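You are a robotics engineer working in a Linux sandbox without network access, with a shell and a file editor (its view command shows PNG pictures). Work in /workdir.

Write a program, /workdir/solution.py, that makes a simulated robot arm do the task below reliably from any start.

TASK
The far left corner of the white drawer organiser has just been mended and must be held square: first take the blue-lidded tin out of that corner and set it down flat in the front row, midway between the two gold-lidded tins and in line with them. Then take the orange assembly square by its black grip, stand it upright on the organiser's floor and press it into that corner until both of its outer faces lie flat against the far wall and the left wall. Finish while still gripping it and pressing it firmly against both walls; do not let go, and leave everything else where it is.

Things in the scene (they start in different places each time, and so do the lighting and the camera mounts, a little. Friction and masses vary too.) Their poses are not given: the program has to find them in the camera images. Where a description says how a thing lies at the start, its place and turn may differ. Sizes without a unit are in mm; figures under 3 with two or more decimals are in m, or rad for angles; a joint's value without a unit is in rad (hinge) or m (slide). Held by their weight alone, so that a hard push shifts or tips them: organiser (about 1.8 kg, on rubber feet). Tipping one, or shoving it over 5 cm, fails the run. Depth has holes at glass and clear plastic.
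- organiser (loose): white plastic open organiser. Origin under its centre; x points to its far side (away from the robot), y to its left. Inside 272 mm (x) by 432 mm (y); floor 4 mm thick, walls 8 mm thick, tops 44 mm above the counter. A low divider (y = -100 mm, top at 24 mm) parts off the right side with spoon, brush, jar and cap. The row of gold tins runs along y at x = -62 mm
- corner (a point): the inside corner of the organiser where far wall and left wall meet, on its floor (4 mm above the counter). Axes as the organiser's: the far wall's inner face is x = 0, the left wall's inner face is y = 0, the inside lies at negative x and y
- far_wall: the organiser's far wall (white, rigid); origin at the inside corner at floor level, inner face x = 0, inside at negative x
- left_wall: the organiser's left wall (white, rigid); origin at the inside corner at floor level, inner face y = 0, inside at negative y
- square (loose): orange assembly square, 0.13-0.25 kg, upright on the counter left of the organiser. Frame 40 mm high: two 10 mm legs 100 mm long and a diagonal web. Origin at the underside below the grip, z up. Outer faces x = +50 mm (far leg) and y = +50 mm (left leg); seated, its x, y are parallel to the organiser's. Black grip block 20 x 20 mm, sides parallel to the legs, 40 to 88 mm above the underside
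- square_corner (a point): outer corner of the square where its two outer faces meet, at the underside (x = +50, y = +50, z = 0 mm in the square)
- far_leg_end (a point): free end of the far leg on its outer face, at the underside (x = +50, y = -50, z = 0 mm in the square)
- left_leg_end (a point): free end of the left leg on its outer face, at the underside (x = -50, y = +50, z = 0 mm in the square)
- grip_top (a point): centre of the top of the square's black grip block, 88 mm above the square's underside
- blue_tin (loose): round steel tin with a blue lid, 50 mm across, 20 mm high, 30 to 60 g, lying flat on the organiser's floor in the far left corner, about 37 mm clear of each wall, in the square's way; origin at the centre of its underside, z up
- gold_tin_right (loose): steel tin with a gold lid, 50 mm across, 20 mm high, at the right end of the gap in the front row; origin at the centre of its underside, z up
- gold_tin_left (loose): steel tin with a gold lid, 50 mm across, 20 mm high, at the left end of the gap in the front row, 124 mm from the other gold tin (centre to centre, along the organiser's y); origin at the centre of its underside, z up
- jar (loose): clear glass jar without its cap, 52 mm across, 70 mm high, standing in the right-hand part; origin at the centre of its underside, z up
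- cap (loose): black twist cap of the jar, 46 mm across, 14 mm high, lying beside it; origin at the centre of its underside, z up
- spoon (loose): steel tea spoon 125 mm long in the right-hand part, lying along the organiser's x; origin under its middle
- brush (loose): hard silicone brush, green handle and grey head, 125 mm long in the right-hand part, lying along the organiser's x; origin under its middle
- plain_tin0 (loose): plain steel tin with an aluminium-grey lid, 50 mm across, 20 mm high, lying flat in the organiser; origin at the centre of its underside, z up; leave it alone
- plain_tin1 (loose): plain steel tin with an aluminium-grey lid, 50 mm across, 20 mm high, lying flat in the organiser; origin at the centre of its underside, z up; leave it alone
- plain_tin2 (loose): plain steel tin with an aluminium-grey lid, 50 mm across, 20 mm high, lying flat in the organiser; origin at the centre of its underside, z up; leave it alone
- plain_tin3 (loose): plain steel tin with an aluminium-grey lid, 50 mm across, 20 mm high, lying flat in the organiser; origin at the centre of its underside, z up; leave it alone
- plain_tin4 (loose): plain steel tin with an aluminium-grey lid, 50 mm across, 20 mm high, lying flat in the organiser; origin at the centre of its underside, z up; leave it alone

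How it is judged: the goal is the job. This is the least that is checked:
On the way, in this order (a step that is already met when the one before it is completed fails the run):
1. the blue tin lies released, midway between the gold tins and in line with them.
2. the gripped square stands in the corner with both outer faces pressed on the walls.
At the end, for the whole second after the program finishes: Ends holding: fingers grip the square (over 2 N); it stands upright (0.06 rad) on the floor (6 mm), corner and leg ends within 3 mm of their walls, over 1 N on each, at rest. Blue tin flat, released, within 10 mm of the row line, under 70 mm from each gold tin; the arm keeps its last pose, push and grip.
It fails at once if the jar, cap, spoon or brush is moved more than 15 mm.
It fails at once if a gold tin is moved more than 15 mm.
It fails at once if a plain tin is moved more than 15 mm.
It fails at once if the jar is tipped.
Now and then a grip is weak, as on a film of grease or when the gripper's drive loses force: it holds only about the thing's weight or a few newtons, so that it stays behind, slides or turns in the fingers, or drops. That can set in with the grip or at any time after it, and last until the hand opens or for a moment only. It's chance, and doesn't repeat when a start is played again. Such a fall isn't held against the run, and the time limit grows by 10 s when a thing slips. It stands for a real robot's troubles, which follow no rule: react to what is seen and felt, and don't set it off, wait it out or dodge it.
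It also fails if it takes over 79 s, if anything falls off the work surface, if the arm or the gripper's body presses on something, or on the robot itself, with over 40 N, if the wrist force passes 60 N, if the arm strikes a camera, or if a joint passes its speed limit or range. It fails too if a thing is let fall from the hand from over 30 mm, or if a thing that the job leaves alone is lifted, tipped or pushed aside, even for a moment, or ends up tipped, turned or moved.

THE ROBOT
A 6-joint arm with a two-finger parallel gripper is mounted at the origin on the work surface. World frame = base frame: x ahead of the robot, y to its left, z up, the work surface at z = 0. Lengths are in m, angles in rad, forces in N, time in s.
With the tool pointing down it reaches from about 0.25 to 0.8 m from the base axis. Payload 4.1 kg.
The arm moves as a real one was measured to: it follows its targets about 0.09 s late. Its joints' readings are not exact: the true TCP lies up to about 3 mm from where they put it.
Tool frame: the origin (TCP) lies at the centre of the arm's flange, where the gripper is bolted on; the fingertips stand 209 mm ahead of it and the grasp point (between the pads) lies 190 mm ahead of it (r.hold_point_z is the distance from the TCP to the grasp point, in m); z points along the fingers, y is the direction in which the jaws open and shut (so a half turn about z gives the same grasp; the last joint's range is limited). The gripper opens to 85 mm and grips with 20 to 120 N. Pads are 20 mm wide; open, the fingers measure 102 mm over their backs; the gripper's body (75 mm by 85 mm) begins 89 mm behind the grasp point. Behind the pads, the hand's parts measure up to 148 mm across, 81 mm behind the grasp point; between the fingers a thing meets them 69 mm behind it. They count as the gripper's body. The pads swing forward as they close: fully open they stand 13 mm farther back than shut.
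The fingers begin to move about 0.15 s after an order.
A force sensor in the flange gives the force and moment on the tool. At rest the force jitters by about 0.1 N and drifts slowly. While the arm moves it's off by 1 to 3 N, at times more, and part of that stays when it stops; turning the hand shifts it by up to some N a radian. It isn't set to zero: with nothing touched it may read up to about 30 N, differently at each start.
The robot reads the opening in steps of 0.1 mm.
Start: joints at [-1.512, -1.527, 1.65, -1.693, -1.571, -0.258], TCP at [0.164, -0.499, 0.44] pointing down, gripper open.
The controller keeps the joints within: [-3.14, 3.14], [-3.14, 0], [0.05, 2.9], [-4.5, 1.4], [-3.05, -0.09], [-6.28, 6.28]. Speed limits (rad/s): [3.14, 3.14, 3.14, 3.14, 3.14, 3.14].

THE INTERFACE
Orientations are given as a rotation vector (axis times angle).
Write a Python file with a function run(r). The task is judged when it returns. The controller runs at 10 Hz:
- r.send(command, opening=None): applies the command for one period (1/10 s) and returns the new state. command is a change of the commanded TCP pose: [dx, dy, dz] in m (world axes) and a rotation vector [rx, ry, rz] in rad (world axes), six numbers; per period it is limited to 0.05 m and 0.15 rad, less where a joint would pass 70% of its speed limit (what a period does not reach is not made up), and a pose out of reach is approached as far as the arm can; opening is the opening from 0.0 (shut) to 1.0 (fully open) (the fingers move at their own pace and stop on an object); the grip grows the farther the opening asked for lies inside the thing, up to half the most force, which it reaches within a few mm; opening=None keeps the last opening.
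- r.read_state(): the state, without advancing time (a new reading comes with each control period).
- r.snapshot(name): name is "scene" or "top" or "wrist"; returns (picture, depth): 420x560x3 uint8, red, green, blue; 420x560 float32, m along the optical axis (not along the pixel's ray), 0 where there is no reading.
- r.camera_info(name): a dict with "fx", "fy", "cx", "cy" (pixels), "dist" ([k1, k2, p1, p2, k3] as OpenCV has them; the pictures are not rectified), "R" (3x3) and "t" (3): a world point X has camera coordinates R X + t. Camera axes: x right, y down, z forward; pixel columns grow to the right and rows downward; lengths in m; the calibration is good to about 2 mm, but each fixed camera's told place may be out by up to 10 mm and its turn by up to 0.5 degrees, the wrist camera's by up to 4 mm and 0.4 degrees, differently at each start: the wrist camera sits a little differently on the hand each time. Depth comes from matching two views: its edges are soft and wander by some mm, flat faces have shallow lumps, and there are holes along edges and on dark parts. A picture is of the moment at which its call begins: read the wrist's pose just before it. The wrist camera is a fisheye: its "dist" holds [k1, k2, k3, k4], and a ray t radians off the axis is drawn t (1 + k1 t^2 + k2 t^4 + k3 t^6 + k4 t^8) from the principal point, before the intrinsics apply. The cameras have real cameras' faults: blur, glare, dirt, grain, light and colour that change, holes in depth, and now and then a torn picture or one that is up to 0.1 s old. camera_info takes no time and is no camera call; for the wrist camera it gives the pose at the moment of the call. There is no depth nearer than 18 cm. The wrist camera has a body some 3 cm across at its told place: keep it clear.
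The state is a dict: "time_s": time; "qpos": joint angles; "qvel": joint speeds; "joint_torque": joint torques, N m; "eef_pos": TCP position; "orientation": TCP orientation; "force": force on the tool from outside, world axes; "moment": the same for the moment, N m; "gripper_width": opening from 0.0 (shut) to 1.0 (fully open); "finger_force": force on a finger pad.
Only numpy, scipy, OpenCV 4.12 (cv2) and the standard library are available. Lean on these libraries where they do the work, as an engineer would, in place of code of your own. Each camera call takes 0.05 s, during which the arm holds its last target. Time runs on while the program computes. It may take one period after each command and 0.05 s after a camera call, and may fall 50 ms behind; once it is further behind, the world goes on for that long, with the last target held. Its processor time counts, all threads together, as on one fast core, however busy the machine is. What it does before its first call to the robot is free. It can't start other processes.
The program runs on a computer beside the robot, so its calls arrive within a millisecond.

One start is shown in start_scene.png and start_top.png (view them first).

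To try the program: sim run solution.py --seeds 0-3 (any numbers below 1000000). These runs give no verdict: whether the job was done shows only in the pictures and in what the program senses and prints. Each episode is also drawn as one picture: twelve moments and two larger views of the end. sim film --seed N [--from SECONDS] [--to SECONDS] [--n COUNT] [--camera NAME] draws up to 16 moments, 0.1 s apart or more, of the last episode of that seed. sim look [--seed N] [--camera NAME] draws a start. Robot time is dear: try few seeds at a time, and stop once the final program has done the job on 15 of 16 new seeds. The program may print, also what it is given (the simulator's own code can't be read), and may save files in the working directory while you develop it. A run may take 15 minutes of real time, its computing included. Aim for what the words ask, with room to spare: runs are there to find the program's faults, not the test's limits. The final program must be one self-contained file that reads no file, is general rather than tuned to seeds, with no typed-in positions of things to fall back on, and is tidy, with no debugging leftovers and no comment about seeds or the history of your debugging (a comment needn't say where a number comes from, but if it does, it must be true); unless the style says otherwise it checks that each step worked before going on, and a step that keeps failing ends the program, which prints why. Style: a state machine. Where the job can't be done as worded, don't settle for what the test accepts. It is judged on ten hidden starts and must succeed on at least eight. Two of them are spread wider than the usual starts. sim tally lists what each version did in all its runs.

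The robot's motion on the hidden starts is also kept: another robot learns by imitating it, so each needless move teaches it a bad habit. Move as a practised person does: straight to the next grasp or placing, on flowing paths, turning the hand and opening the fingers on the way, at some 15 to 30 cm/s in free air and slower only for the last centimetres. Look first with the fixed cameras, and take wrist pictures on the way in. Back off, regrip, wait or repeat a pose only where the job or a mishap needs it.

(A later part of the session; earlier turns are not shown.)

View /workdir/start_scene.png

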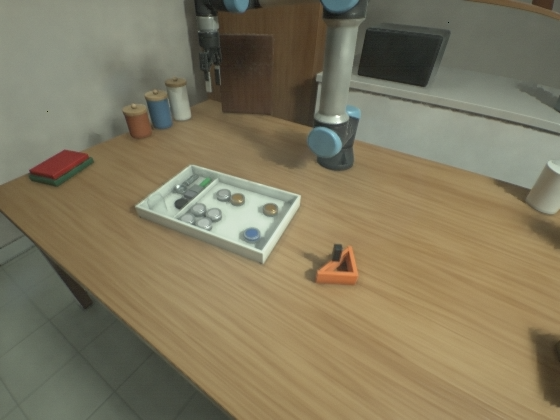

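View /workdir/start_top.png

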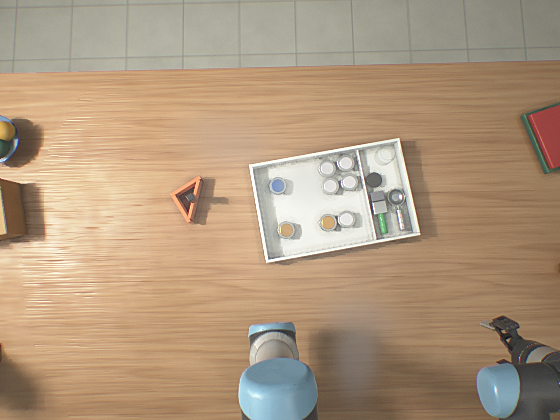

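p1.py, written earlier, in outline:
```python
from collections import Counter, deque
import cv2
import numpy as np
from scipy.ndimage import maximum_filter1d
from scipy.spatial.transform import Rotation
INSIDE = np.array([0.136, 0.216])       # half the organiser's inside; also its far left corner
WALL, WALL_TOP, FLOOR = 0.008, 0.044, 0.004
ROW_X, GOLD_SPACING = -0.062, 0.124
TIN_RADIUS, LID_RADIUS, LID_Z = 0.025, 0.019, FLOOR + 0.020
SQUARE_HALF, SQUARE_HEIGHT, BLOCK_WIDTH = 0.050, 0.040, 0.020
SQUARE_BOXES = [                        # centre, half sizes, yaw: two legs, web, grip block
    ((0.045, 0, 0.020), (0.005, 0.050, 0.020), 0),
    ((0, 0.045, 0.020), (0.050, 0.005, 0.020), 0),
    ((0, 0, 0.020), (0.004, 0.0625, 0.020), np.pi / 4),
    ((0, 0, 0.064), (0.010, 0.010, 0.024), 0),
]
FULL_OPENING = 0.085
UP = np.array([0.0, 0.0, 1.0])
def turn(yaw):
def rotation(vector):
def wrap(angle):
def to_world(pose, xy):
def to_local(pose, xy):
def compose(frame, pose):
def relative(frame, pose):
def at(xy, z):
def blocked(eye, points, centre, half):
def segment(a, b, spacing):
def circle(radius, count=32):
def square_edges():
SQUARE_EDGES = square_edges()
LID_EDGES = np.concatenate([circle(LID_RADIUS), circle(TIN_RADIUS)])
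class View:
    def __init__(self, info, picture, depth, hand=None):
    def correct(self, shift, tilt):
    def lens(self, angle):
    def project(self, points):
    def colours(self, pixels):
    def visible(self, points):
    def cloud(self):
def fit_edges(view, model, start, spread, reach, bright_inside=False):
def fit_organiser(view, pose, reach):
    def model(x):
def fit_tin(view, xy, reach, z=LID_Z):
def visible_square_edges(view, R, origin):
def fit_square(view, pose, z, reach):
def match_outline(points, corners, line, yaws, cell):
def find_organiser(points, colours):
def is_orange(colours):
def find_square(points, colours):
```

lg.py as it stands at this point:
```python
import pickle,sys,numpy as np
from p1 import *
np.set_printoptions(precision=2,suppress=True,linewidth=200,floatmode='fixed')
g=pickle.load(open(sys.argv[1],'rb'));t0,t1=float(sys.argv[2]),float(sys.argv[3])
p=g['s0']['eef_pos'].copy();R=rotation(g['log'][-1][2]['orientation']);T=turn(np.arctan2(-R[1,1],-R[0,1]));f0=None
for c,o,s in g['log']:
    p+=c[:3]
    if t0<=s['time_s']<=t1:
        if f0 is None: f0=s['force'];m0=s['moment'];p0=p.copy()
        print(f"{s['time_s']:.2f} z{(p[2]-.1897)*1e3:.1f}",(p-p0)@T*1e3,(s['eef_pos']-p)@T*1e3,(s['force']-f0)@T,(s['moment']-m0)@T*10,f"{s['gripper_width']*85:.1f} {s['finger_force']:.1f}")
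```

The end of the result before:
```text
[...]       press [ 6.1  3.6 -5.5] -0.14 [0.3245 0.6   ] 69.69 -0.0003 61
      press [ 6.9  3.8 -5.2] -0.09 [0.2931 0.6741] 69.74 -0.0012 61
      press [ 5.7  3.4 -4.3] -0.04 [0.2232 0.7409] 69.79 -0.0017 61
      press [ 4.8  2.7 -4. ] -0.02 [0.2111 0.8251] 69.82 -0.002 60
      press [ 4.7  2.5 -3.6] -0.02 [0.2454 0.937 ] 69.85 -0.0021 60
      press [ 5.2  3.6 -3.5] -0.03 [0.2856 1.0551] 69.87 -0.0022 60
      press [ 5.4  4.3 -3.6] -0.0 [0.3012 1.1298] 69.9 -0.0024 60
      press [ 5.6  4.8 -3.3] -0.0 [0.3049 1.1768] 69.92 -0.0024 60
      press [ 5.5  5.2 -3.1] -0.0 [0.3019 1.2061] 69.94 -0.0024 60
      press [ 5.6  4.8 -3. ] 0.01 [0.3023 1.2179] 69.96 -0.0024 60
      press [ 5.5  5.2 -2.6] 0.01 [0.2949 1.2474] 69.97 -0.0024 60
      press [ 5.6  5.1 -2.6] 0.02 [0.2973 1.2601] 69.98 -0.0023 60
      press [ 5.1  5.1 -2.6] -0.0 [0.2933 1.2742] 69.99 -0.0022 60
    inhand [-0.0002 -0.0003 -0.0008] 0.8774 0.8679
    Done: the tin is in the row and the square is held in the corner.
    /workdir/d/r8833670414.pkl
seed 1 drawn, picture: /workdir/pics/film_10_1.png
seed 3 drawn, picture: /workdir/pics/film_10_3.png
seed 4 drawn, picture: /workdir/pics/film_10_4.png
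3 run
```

```bash
cd /workdir; cat > t2.py <<'E'
import pickle,sys
from p1 import *
np.set_printoptions(precision=4,suppress=True,linewidth=200)
T=[]
for f,o in (('d/r8833670414.pkl',[0.5524,-0.1405,-0.2175]),('d/r8828054034.pkl',[0.4954,0.0383,0.2149])):
  g=pickle.load(open(f,'rb'))
  for n,ci,s,im,d in g['pics'][1:6]:
    v=View(ci,im,d,(rotation(s['orientation']),s['eef_pos'],s['gripper_width']*.085))
    print(s['time_s'],s['eef_pos'],*fit_organiser(v,np.array(o),.025))
    im=im[...,::-1].copy()
    c=(INSIDE+WALL)*[[1,1],[-1,1],[-1,-1],[1,-1]]
    for a,b in zip(c,np.roll(c,-1,0)):
        for p in v.project(segment(at(a,.044),at(b,.044),.02)[:,0]@turn(o[2]).T+at(o,0)): cv2.circle(im,tuple(np.rint(p).astype(int)),1,(0,0,255),-1)
    T.append(im[:320,170:470])
cv2.imwrite('a.png',cv2.resize(np.vstack([np.hstack(T[:5]),np.hstack(T[5:])]),None,fx=1.3,fy=1.3))
E
python3 t2.py; python3 lg.py d/r8833670414.pkl 0 14 | cut -c1-100 | head -130
```

View /workdir/a.png

```text
3.0167 [ 0.6224 -0.0391  0.3458] [ 0.5529 -0.1398 -0.2166] [0.     0.     0.0049] [0.0008 0.001  0.    ] 1.0
3.2667 [ 0.6464 -0.0182  0.3174] [ 0.5525 -0.1405 -0.2175] [0.    0.    0.005] [0.0003 0.0014 0.    ] 0.9836065573770492
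3.5167 [ 0.6575 -0.0094  0.2855] [ 0.5698 -0.1271 -0.2198] [-0.     -0.     -0.0027] [-0.0007 -0.0001  0.    ] 0.6198347107438017
3.7667 [ 0.6605 -0.0068  0.2566] [ 0.5522 -0.1406 -0.218 ] [0.     0.     0.0053] [0.0007 0.0004 0.    ] 1.0
4.8167 [ 0.6608 -0.0067  0.2153] [ 0.5631 -0.1337 -0.2226] [-0.     -0.     -0.0011] [-0.0002  0.0001  0.    ] 0.6049382716049383
3.375 [0.5033 0.1728 0.3441] [0.4954 0.0399 0.217 ] [0.    0.    0.001] [-0.0001  0.0016  0.    ] 1.0
3.625 [0.5226 0.1932 0.3159] [0.5105 0.0592 0.2153] [-0.     -0.     -0.0022] [-0.0009  0.0009  0.    ] 0.6475409836065574
3.875 [0.5325 0.1998 0.2843] [0.4955 0.0383 0.2148] [0.     0.     0.0016] [-0.0006 -0.      0.    ] 1.0
4.125 [0.5351 0.2018 0.2558] [0.4954 0.0376 0.2148] [0.     0.     0.0015] [-0.0011 -0.0001  0.    ] 1.0
5.175 [0.5354 0.2018 0.2152] [0.4955 0.0371 0.2142] [0.     0.     0.0013] [0.0017 0.0005 0.    ] 1.0
0.42 z249.3 [0.00 0.00 0.00] [-1.79 -2.88  0.42] [0.00 0.00 0.00] [0.00 0.00 0.00] 85.0 0.0
0.52 z248.4 [ 3.93  6.23 -0.95] [-3.09 -4.90  0.68] [ 0.14  0.48 -0.29] [ 0.02 -0.17  0.16] 79.1 0.0
0.62 z246.5 [11.68 18.50 -2.82] [-5.96 -9.53  1.39] [ 0.23 -0.41  0.52] [-0.37  0.08  0.20] 70.0 0.0
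0.72 z243.9 [22.61 35.82 -5.46] [ -8.58 -13.83   2.04] [-0.60 -0.16 -0.26] [-0.26 -0.14  0.18] 70.0 
0.82 z240.5 [36.52 57.85 -8.82] [-10.95 -17.79   2.66] [ 0.76 -0.01  0.69] [-0.23 -0.07  0.14] 70.0 
0.92 z237.0 [ 51.25  81.18 -12.38] [-11.79 -19.23   2.92] [ 1.04  0.83 -0.51] [ 0.26 -0.50  0.15] 70
1.02 z233.4 [ 65.97 104.51 -15.93] [-11.86 -19.38   2.98] [ 0.07  0.98 -0.60] [ 0.41 -0.36  0.09] 70
1.12 z229.9 [ 80.70 127.83 -19.49] [-11.86 -19.38   2.99] [ 0.68  0.50 -0.17] [ 0.35 -0.52  0.21] 70
1.22 z226.3 [ 95.43 151.16 -23.05] [-11.86 -19.38   2.98] [ 0.90 -0.07 -0.34] [ 0.48 -0.35  0.18] 70
1.32 z222.7 [110.16 174.49 -26.60] [-11.87 -19.40   2.96] [ 0.76  0.68 -1.02] [ 0.20 -0.52  0.17] 70
1.42 z219.2 [124.88 197.82 -30.16] [-11.87 -19.41   2.97] [ 1.78  0.22 -0.20] [ 0.45 -0.46  0.04] 70
1.52 z215.6 [139.61 221.15 -33.71] [-11.89 -19.42   2.97] [ 0.04  0.12 -1.23] [ 0.28 -0.24  0.25] 70
1.62 z212.1 [154.34 244.48 -37.27] [-11.87 -19.46   2.94] [-0.54 -1.28 -0.63] [ 0.20 -0.36  0.23] 70
1.72 z208.5 [169.07 267.81 -40.83] [-11.90 -19.46   2.98] [-0.18 -0.42  0.06] [ 0.44 -0.19  0.16] 70
1.82 z205.0 [183.79 291.14 -44.38] [-11.91 -19.47   2.99] [ 0.08  1.42 -0.14] [ 0.39 -0.20  0.28] 70
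1.92 z201.4 [198.52 314.46 -47.94] [-11.93 -19.49   3.00] [ 0.66  1.25 -0.08] [0.46 0.01 0.35] 70.0 
2.02 z197.9 [213.25 337.79 -51.50] [-11.94 -19.50   3.01] [-0.80  0.75  0.51] [ 0.48 -0.22  0.41] 70
2.12 z194.3 [227.98 361.12 -55.05] [-11.94 -19.52   3.01] [-1.28  0.89  0.67] [ 0.29 -0.06  0.33] 70
2.22 z190.7 [242.70 384.45 -58.61] [-11.95 -19.52   3.03] [-0.77  2.01  0.26] [ 0.67 -0.08  0.19] 70
2.32 z187.2 [257.43 407.78 -62.17] [-11.95 -19.53   3.05] [-1.52  1.95  0.40] [0.49 0.04 0.37] 70.0 
2.42 z183.6 [272.16 431.11 -65.72] [-11.96 -19.54   3.06] [-0.50  1.15 -0.70] [ 0.58 -0.18  0.37] 70
2.52 z180.1 [286.89 454.44 -69.28] [-11.95 -19.54   3.06] [-0.30  1.31  0.32] [ 0.77 -0.08  0.38] 70
2.62 z176.5 [301.61 477.77 -72.84] [-11.95 -19.54   3.08] [0.43 0.47 0.20] [ 0.56 -0.06  0.47] 70.0 
2.72 z173.0 [316.34 501.09 -76.39] [-11.95 -19.54   3.11] [-0.76  1.64 -0.23] [ 0.59 -0.02  0.41] 70
2.82 z167.7 [330.47 523.48 -81.66] [-11.52 -18.84   4.36] [-0.18  1.42  0.46] [ 0.77 -0.31  0.23] 70
2.92 z158.6 [342.78 542.97 -90.79] [-10.17 -16.62   7.37] [-0.05  2.66  0.34] [ 0.88 -0.33  0.47] 70
3.02 z145.8 [ 352.72  558.71 -103.56] [ -8.32 -13.53  10.36] [-0.93  1.73  0.18] [ 1.00 -0.19  0.42]
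3.17 z130.5 [ 362.51  569.87 -118.84] [-7.18 -8.38 11.45] [-0.10  0.87  1.69] [-0.01  0.44  0.37] 70
3.27 z114.3 [ 368.56  577.28 -135.05] [-5.24 -6.48 13.43] [0.93 2.03 0.45] [ 1.20 -0.46  0.37] 70.0 
3.42 z98.3 [ 371.92  581.64 -151.01] [-2.48 -3.30 11.90] [0.48 1.22 1.04] [ 0.60 -0.16  0.36] 70.0 0
3.52 z83.2 [ 373.72  584.02 -166.13] [-1.55 -2.14 12.57] [-0.68  1.89  0.82] [ 0.94 -0.26  0.25] 70.
3.67 z69.1 [ 374.52  585.04 -180.25] [-0.53 -0.79 10.49] [-0.54  1.61  0.45] [ 0.75 -0.33  0.32] 70.
3.77 z56.0 [ 374.69  585.20 -193.40] [-0.14 -0.20 10.95] [-0.03  2.47 -0.07] [ 1.08 -0.23  0.33] 70.
3.92 z45.9 [ 374.72  585.19 -203.41] [0.01 0.01 7.51] [-0.55  2.07  0.33] [ 0.78 -0.26  0.30] 70.0 0
4.02 z39.9 [ 374.74  585.18 -209.47] [-0.01  0.01  5.33] [ 0.14  1.56 -0.80] [ 0.66 -0.12  0.29] 70.
4.12 z33.9 [ 374.74  585.18 -215.43] [-0.00 -0.01  4.91] [-0.08  1.65 -0.27] [ 0.67 -0.17  0.19] 70.
4.22 z28.0 [ 374.75  585.18 -221.39] [ 0.04 -0.00  4.96] [0.80 1.64 0.21] [ 0.74 -0.11  0.35] 70.0 0
4.32 z25.0 [ 374.75  585.18 -224.35] [-0.03  0.01  2.67] [ 0.13  1.23 -0.77] [ 0.81 -0.18  0.27] 70.
4.42 z25.0 [ 374.75  585.18 -224.35] [-0.03 -0.01  0.20] [-0.34  1.68 -0.23] [ 0.64 -0.18  0.34] 70.
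4.52 z25.0 [ 374.75  585.18 -224.35] [-0.01 -0.01 -0.03] [-0.40  1.71 -0.07] [ 0.65 -0.25  0.34] 64.
4.62 z25.0 [ 374.75  585.18 -224.35] [ 0.00  0.01 -0.01] [0.76 1.62 5.91] [0.50 0.71 0.32] 49.3 4.1
4.72 z25.0 [ 374.75  585.18 -224.35] [0.08 0.01 0.57] [-1.84  1.48  6.38] [0.54 5.16 0.36] 46.8 39.2
4.82 z25.0 [ 374.75  585.18 -224.35] [0.07 0.02 0.57] [-1.38  1.72  6.18] [0.49 4.92 0.33] 46.8 39.2
4.97 z27.9 [ 374.75  585.18 -221.45] [-0.01 -0.00 -1.91] [-0.71  1.73 -1.07] [0.72 0.06 0.30] 46.8 3
5.07 z36.6 [ 374.40  584.89 -212.77] [ 0.20  0.12 -6.77] [-0.70  2.29 -1.85] [ 0.74 -0.07  0.39] 46.
5.17 z45.6 [ 371.16  582.21 -203.70] [ 2.35  1.95 -7.56] [ 0.75  2.36 -1.35] [ 1.13 -0.69  0.36] 46.
5.27 z50.3 [ 364.60  576.77 -199.06] [ 5.06  4.18 -4.28] [1.04 1.66 0.32] [ 1.03 -0.81  0.43] 46.8 3
5.37 z51.0 [ 353.48  567.58 -198.35] [ 8.72  7.16 -0.91] [-0.36  2.64 -0.27] [ 1.37 -0.83  0.28] 46.
5.47 z51.0 [ 338.68  555.33 -198.35] [11.86  9.69 -0.05] [ 0.07  1.90 -0.68] [ 1.13 -0.76  0.31] 46.
5.57 z51.0 [ 323.10  543.34 -198.35] [12.84  9.78  0.02] [ 0.48  2.56 -0.28] [ 0.80 -0.34  0.35] 46.
5.67 z51.0 [ 306.35  533.08 -198.35] [13.79  8.50  0.05] [0.69 1.28 0.02] [ 0.48 -0.27  0.34] 46.8 3
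5.77 z51.0 [ 288.25  525.45 -198.35] [14.87  6.41  0.06] [ 0.33  1.15 -0.35] [ 0.31 -0.37  0.39] 46.
5.87 z51.0 [ 268.98  521.82 -198.35] [15.84  3.27  0.07] [ 0.40  0.85 -0.97] [ 0.17 -0.44  0.24] 46.
5.97 z51.0 [ 251.95  521.55 -198.35] [14.34  0.50  0.06] [ 0.57  1.04 -1.33] [ 0.25 -0.07  0.28] 46.
6.07 z49.6 [ 240.83  521.42 -199.72] [9.87 0.12 1.06] [ 0.04  1.46 -0.89] [0.53 0.42 0.36] 46.8 38.9
6.22 z44.1 [ 235.10  521.35 -205.20] [4.49 0.06 4.15] [0.84 1.95 0.61] [ 0.78 -0.70  0.48] 46.8 38.9
6.32 z36.5 [ 233.53  521.33 -212.82] [1.77 0.04 6.12] [-0.72  0.88  0.23] [0.68 0.49 0.30] 46.8 38.9
6.42 z32.4 [ 233.52  521.33 -216.95] [0.17 0.01 3.73] [ 0.19  1.26 -0.66] [0.67 0.25 0.43] 46.8 38.9
6.52 z29.9 [ 233.52  521.33 -219.41] [ 0.01 -0.00  2.20] [-0.19  1.93 -0.32] [ 0.69 -0.10  0.30] 46.
6.62 z28.0 [ 233.52  521.33 -221.35] [-0.02 -0.00  1.61] [-0.18  1.63 -0.05] [ 0.63 -0.27  0.44] 46.
6.72 z27.5 [ 233.52  521.33 -221.85] [-0.03 -0.01  0.51] [ 0.16  1.26 -0.94] [ 0.70 -0.34  0.37] 46.
6.82 z27.0 [ 233.52  521.33 -222.35] [-0.02  0.00  0.37] [ 0.38  1.67 -0.68] [ 0.62 -0.33  0.37] 46.
6.92 z26.5 [ 233.52  521.33 -222.85] [-0.01  0.01  0.39] [ 0.36  1.36 -0.21] [ 0.67 -0.12  0.45] 46.
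7.02 z26.0 [ 233.52  521.33 -223.35] [-0.02  0.00  0.38] [ 0.27  1.43 -0.03] [ 0.75 -0.16  0.22] 46.
7.12 z25.5 [ 233.52  521.33 -223.85] [-0.01 -0.00  0.39] [ 0.18  1.30 -0.43] [ 0.67 -0.26  0.31] 46.
7.22 z25.0 [ 233.52  521.33 -224.35] [ 0.03 -0.00  0.55] [-1.96  1.55  7.72] [1.22 7.94 0.44] 46.8 3
7.32 z25.0 [ 233.52  521.33 -224.35] [0.08 0.00 0.51] [-3.17  1.75 11.39] [ 1.47 11.52  0.30] 46.8 3
7.42 z25.0 [ 233.52  521.33 -224.35] [0.02 0.01 0.23] [ 0.09  1.69 -0.14] [0.71 0.03 0.38] 52.7 0.0
7.52 z25.0 [ 233.52  521.33 -224.35] [-0.01  0.01  0.03] [-0.37  1.27 -0.10] [0.69 0.03 0.54] 67.5 0
7.67 z28.0 [ 233.52  521.33 -221.39] [-0.04 -0.01 -2.19] [ 0.03  1.71 -0.88] [ 0.62 -0.27  0.43] 70.
7.77 z36.8 [ 233.52  521.33 -212.55] [-0.06 -0.01 -6.80] [ 0.44  1.51 -0.73] [ 0.75 -0.35  0.21] 70.
7.87 z51.5 [ 233.52  521.33 -197.81] [  0.00  -0.02 -11.71] [ 0.91  2.30 -0.51] [ 0.81 -0.22  0.22] 
7.97 z72.2 [ 233.51  521.35 -177.17] [  0.11  -0.05 -16.61] [ 0.06  2.17 -1.24] [ 0.49 -0.15  0.37] 
8.07 z95.9 [ 232.10  523.91 -153.40] [  1.24  -1.86 -19.46] [ 0.09  0.56 -1.23] [ 0.41 -0.44  0.38] 
8.17 z114.4 [ 228.47  530.49 -134.98] [  3.03  -5.02 -15.73] [ 0.55 -0.01 -0.02] [ 0.14 -0.61  0.42]
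8.27 z128.1 [ 222.83  540.71 -121.29] [  4.65  -8.04 -11.72] [0.09 1.53 0.45] [ 0.24 -0.51  0.40] 70
8.37 z137.8 [ 214.92  555.03 -111.51] [  6.45 -11.34  -8.40] [-0.24  1.59 -0.12] [ 0.23 -0.67  0.43]
8.47 z143.6 [ 204.13  574.57 -105.72] [  8.79 -15.47  -5.11] [-0.76  1.56  0.65] [-0.01 -0.59  0.24]
8.57 z145.7 [ 190.90  598.55 -103.63] [ 10.88 -19.16  -2.08] [-0.87  0.70 -0.62] [ 0.16 -0.66  0.29]
8.67 z147.5 [ 177.51  622.81 -101.83] [ 11.28 -19.80  -1.48] [ 0.82  1.93 -0.25] [ 0.54 -0.29  0.29]
8.77 z149.3 [ 164.12  647.06 -100.03] [ 11.33 -19.84  -1.39] [ 0.71  2.26 -0.07] [ 0.61 -0.44  0.14]
8.87 z151.1 [150.74 671.31 -98.23] [ 11.31 -19.84  -1.44] [0.16 1.52 0.15] [ 0.80 -0.33  0.32] 70.0 
8.97 z152.9 [137.35 695.56 -96.44] [ 11.31 -19.85  -1.44] [ 1.66  1.79 -0.48] [ 0.42 -0.12  0.25] 70
9.07 z154.7 [123.96 719.81 -94.64] [ 11.33 -19.88  -1.44] [0.16 1.50 0.40] [ 0.40 -0.43  0.42] 70.0 
9.17 z156.5 [110.57 744.06 -92.84] [ 11.34 -19.89  -1.45] [-0.65  0.36  1.48] [ 0.47 -0.14  0.30] 70
9.27 z158.3 [ 97.19 768.31 -91.04] [ 11.36 -19.91  -1.48] [ 1.39  0.28 -0.19] [ 0.43 -0.39  0.37] 70
9.37 z160.1 [ 83.80 792.56 -89.25] [ 11.36 -19.93  -1.44] [0.60 1.31 0.34] [ 0.70 -0.38  0.26] 70.0 
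9.47 z161.3 [ 71.44 814.95 -88.04] [ 10.60 -18.61  -1.00] [ 0.69  1.61 -0.21] [ 0.77 -0.32  0.33] 70
9.57 z158.1 [ 62.00 832.05 -91.28] [  8.32 -14.64   2.35] [-0.28  0.55  1.09] [0.94 0.02 0.34] 70.0 
9.67 z150.4 [ 55.31 844.18 -98.93] [  5.94 -10.51   5.99] [0.29 1.87 1.00] [ 1.36 -0.03  0.12] 70.0 
9.82 z138.4 [  50.87  850.91 -110.90] [ 3.37 -5.06  8.86] [1.10 0.49 0.91] [ 0.43 -0.97  0.29] 70.0 
9.92 z123.0 [  48.40  854.73 -126.36] [ 2.32 -3.35 12.47] [-0.25  0.85  0.83] [0.98 0.12 0.20] 70.0 
10.07 z108.8 [  47.56  855.62 -140.57] [ 0.73 -0.67 10.66] [-0.18  0.75  0.85] [ 0.74 -0.35  0.37] 7
10.17 z95.8 [  47.49  855.45 -153.53] [ 0.20  0.09 10.79] [0.27 1.24 0.39] [ 0.77 -0.20  0.32] 70.0 
10.32 z85.9 [  47.33  855.32 -163.46] [0.16 0.14 7.45] [ 0.11  1.20 -0.01] [ 0.62 -0.34  0.34] 70.0 
10.42 z79.8 [  47.25  855.25 -169.50] [0.08 0.06 5.31] [-0.65  1.52 -0.43] [ 0.50 -0.34  0.45] 70.0 
10.52 z73.9 [  47.21  855.22 -175.45] [0.06 0.03 4.92] [-0.41  1.46 -0.62] [ 0.63 -0.16  0.29] 64.1 
10.62 z68.0 [  47.19  855.21 -181.40] [0.03 0.03 4.90] [-0.27  1.34 -0.14] [ 0.68 -0.27  0.46] 50.6 
10.72 z65.0 [  47.18  855.19 -184.35] [0.02 0.02 2.77] [-0.13  0.59 -0.62] [ 0.49 -0.32  0.29] 50.1 
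10.82 z65.0 [  47.18  855.19 -184.35] [-0.02 -0.02  0.25] [-0.08  0.98 -0.28] [ 0.67 -0.21  0.29] 50
10.92 z65.0 [  47.18  855.19 -184.35] [-0.01 -0.01 -0.02] [-0.03  1.70  0.02] [ 0.73 -0.38  0.15] 44
11.02 z65.0 [  47.18  855.19 -184.35] [ 0.00 -0.01 -0.01] [ 0.01  1.47 -0.02] [ 0.75 -0.23  0.32] 29
11.12 z65.0 [  47.18  855.19 -184.35] [0.05 0.05 0.29] [-0.41  1.88  3.53] [1.44 1.33 0.39] 17.7 60.
11.22 z65.0 [  47.18  855.19 -184.35] [0.04 0.04 0.26] [-0.48  0.99  4.27] [0.07 1.23 0.59] 17.7 60.
11.37 z67.9 [  47.18  855.19 -181.48] [-0.04 -0.04 -2.12] [-0.91  1.48 -1.76] [0.34 0.39 0.21] 17.7 
11.47 z76.4 [  47.18  855.19 -172.90] [-0.07 -0.06 -6.74] [ 0.27  1.01 -2.37] [ 0.19 -0.16  0.32] 17
11.57 z90.8 [  47.18  855.19 -158.59] [ -0.01  -0.03 -11.51] [-0.23  1.11 -3.23] [ 0.47 -0.09  0.29]
11.72 z109.0 [  47.29  855.10 -140.38] [ -0.07   0.02 -13.79] [ 0.36  1.98 -3.95] [0.07 0.07 0.44] 1
11.82 z122.2 [  49.99  852.90 -127.11] [ -1.87   1.65 -11.57] [ 0.18  1.17 -1.82] [0.83 0.14 0.25] 1
11.92 z130.4 [  55.81  848.16 -118.93] [-4.41  3.69 -7.33] [-0.67  1.54 -1.02] [0.97 0.25 0.18] 17.7
12.02 z134.6 [  65.35  840.37 -114.75] [-7.46  6.15 -3.89] [-0.20  1.32 -0.87] [1.04 0.52 0.23] 17.7
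12.12 z135.0 [  79.62  828.75 -114.35] [-11.25   9.28  -0.75] [-0.52  2.03 -1.74] [1.14 0.68 0.18] 1
12.22 z135.0 [  98.30  813.53 -114.35] [-14.90  12.33  -0.11] [-1.02  2.07 -1.96] [1.14 0.80 0.42] 1
12.32 z135.0 [ 119.47  796.28 -114.35] [-17.12  14.24  -0.09] [-1.55  2.12 -0.78] [0.88 0.52 0.32] 1
12.42 z135.0 [ 140.67  779.00 -114.35] [-17.39  14.51  -0.15] [-0.59  0.70 -2.13] [ 0.52 -0.05  0.40
12.52 z135.0 [ 161.86  761.73 -114.35] [-17.39  14.51  -0.12] [-0.11  1.17 -1.96] [ 0.53 -0.08  0.43
12.62 z135.0 [ 183.06  744.45 -114.35] [-17.40  14.51  -0.11] [-0.23  2.03 -1.44] [ 0.55 -0.05  0.46
12.72 z135.0 [ 204.26  727.18 -114.35] [-17.40  14.50  -0.11] [-0.92  2.16 -2.04] [0.54 0.14 0.23] 1
12.82 z135.0 [ 225.46  709.90 -114.35] [-17.40  14.51  -0.09] [ 0.39  2.76 -1.84] [ 0.69 -0.03  0.32
12.92 z135.0 [ 246.65  692.63 -114.35] [-17.39  14.50  -0.11] [-0.71  1.30 -1.44] [0.57 0.19 0.49] 1
13.02 z135.0 [ 267.85  675.35 -114.35] [-17.39  14.51  -0.08] [-0.62  2.97 -1.20] [0.70 0.12 0.40] 1
13.12 z135.0 [ 289.05  658.08 -114.35] [-17.40  14.51  -0.08] [-0.41  1.97 -2.73] [0.52 0.15 0.41] 1
13.22 z135.0 [ 310.25  640.80 -114.35] [-17.39  14.49  -0.08] [-0.15  2.26 -2.69] [ 0.39 -0.03  0.39
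13.32 z135.0 [ 331.00  623.89 -114.35] [-17.07  14.22  -0.09] [-1.35  2.50 -0.78] [ 0.56 -0.04  0.22
13.42 z135.0 [ 348.04  610.00 -114.35] [-14.36  11.90  -0.13] [-0.38  2.65 -1.76] [ 0.09 -0.37  0.35
13.52 z134.7 [ 360.71  599.71 -114.62] [-10.86   8.89  -0.01] [ 0.46  1.30 -1.44] [-0.30 -0.70  0.34
13.62 z130.9 [ 368.94  593.50 -118.40] [-7.22  5.50  2.60] [-0.59  1.83 -1.70] [-0.18 -0.69  0.38] 1
13.85 z123.1 [ 373.87  590.50 -126.29] [-3.51  2.16  5.66] [-0.53  2.05 -0.73] [1.00 0.58 0.34] 17.7
13.95 z112.1 [ 375.82  590.33 -137.22] [-1.85  0.40  8.68] [-0.22  1.34 -1.40] [ 0.04 -0.32  0.33] 1
```

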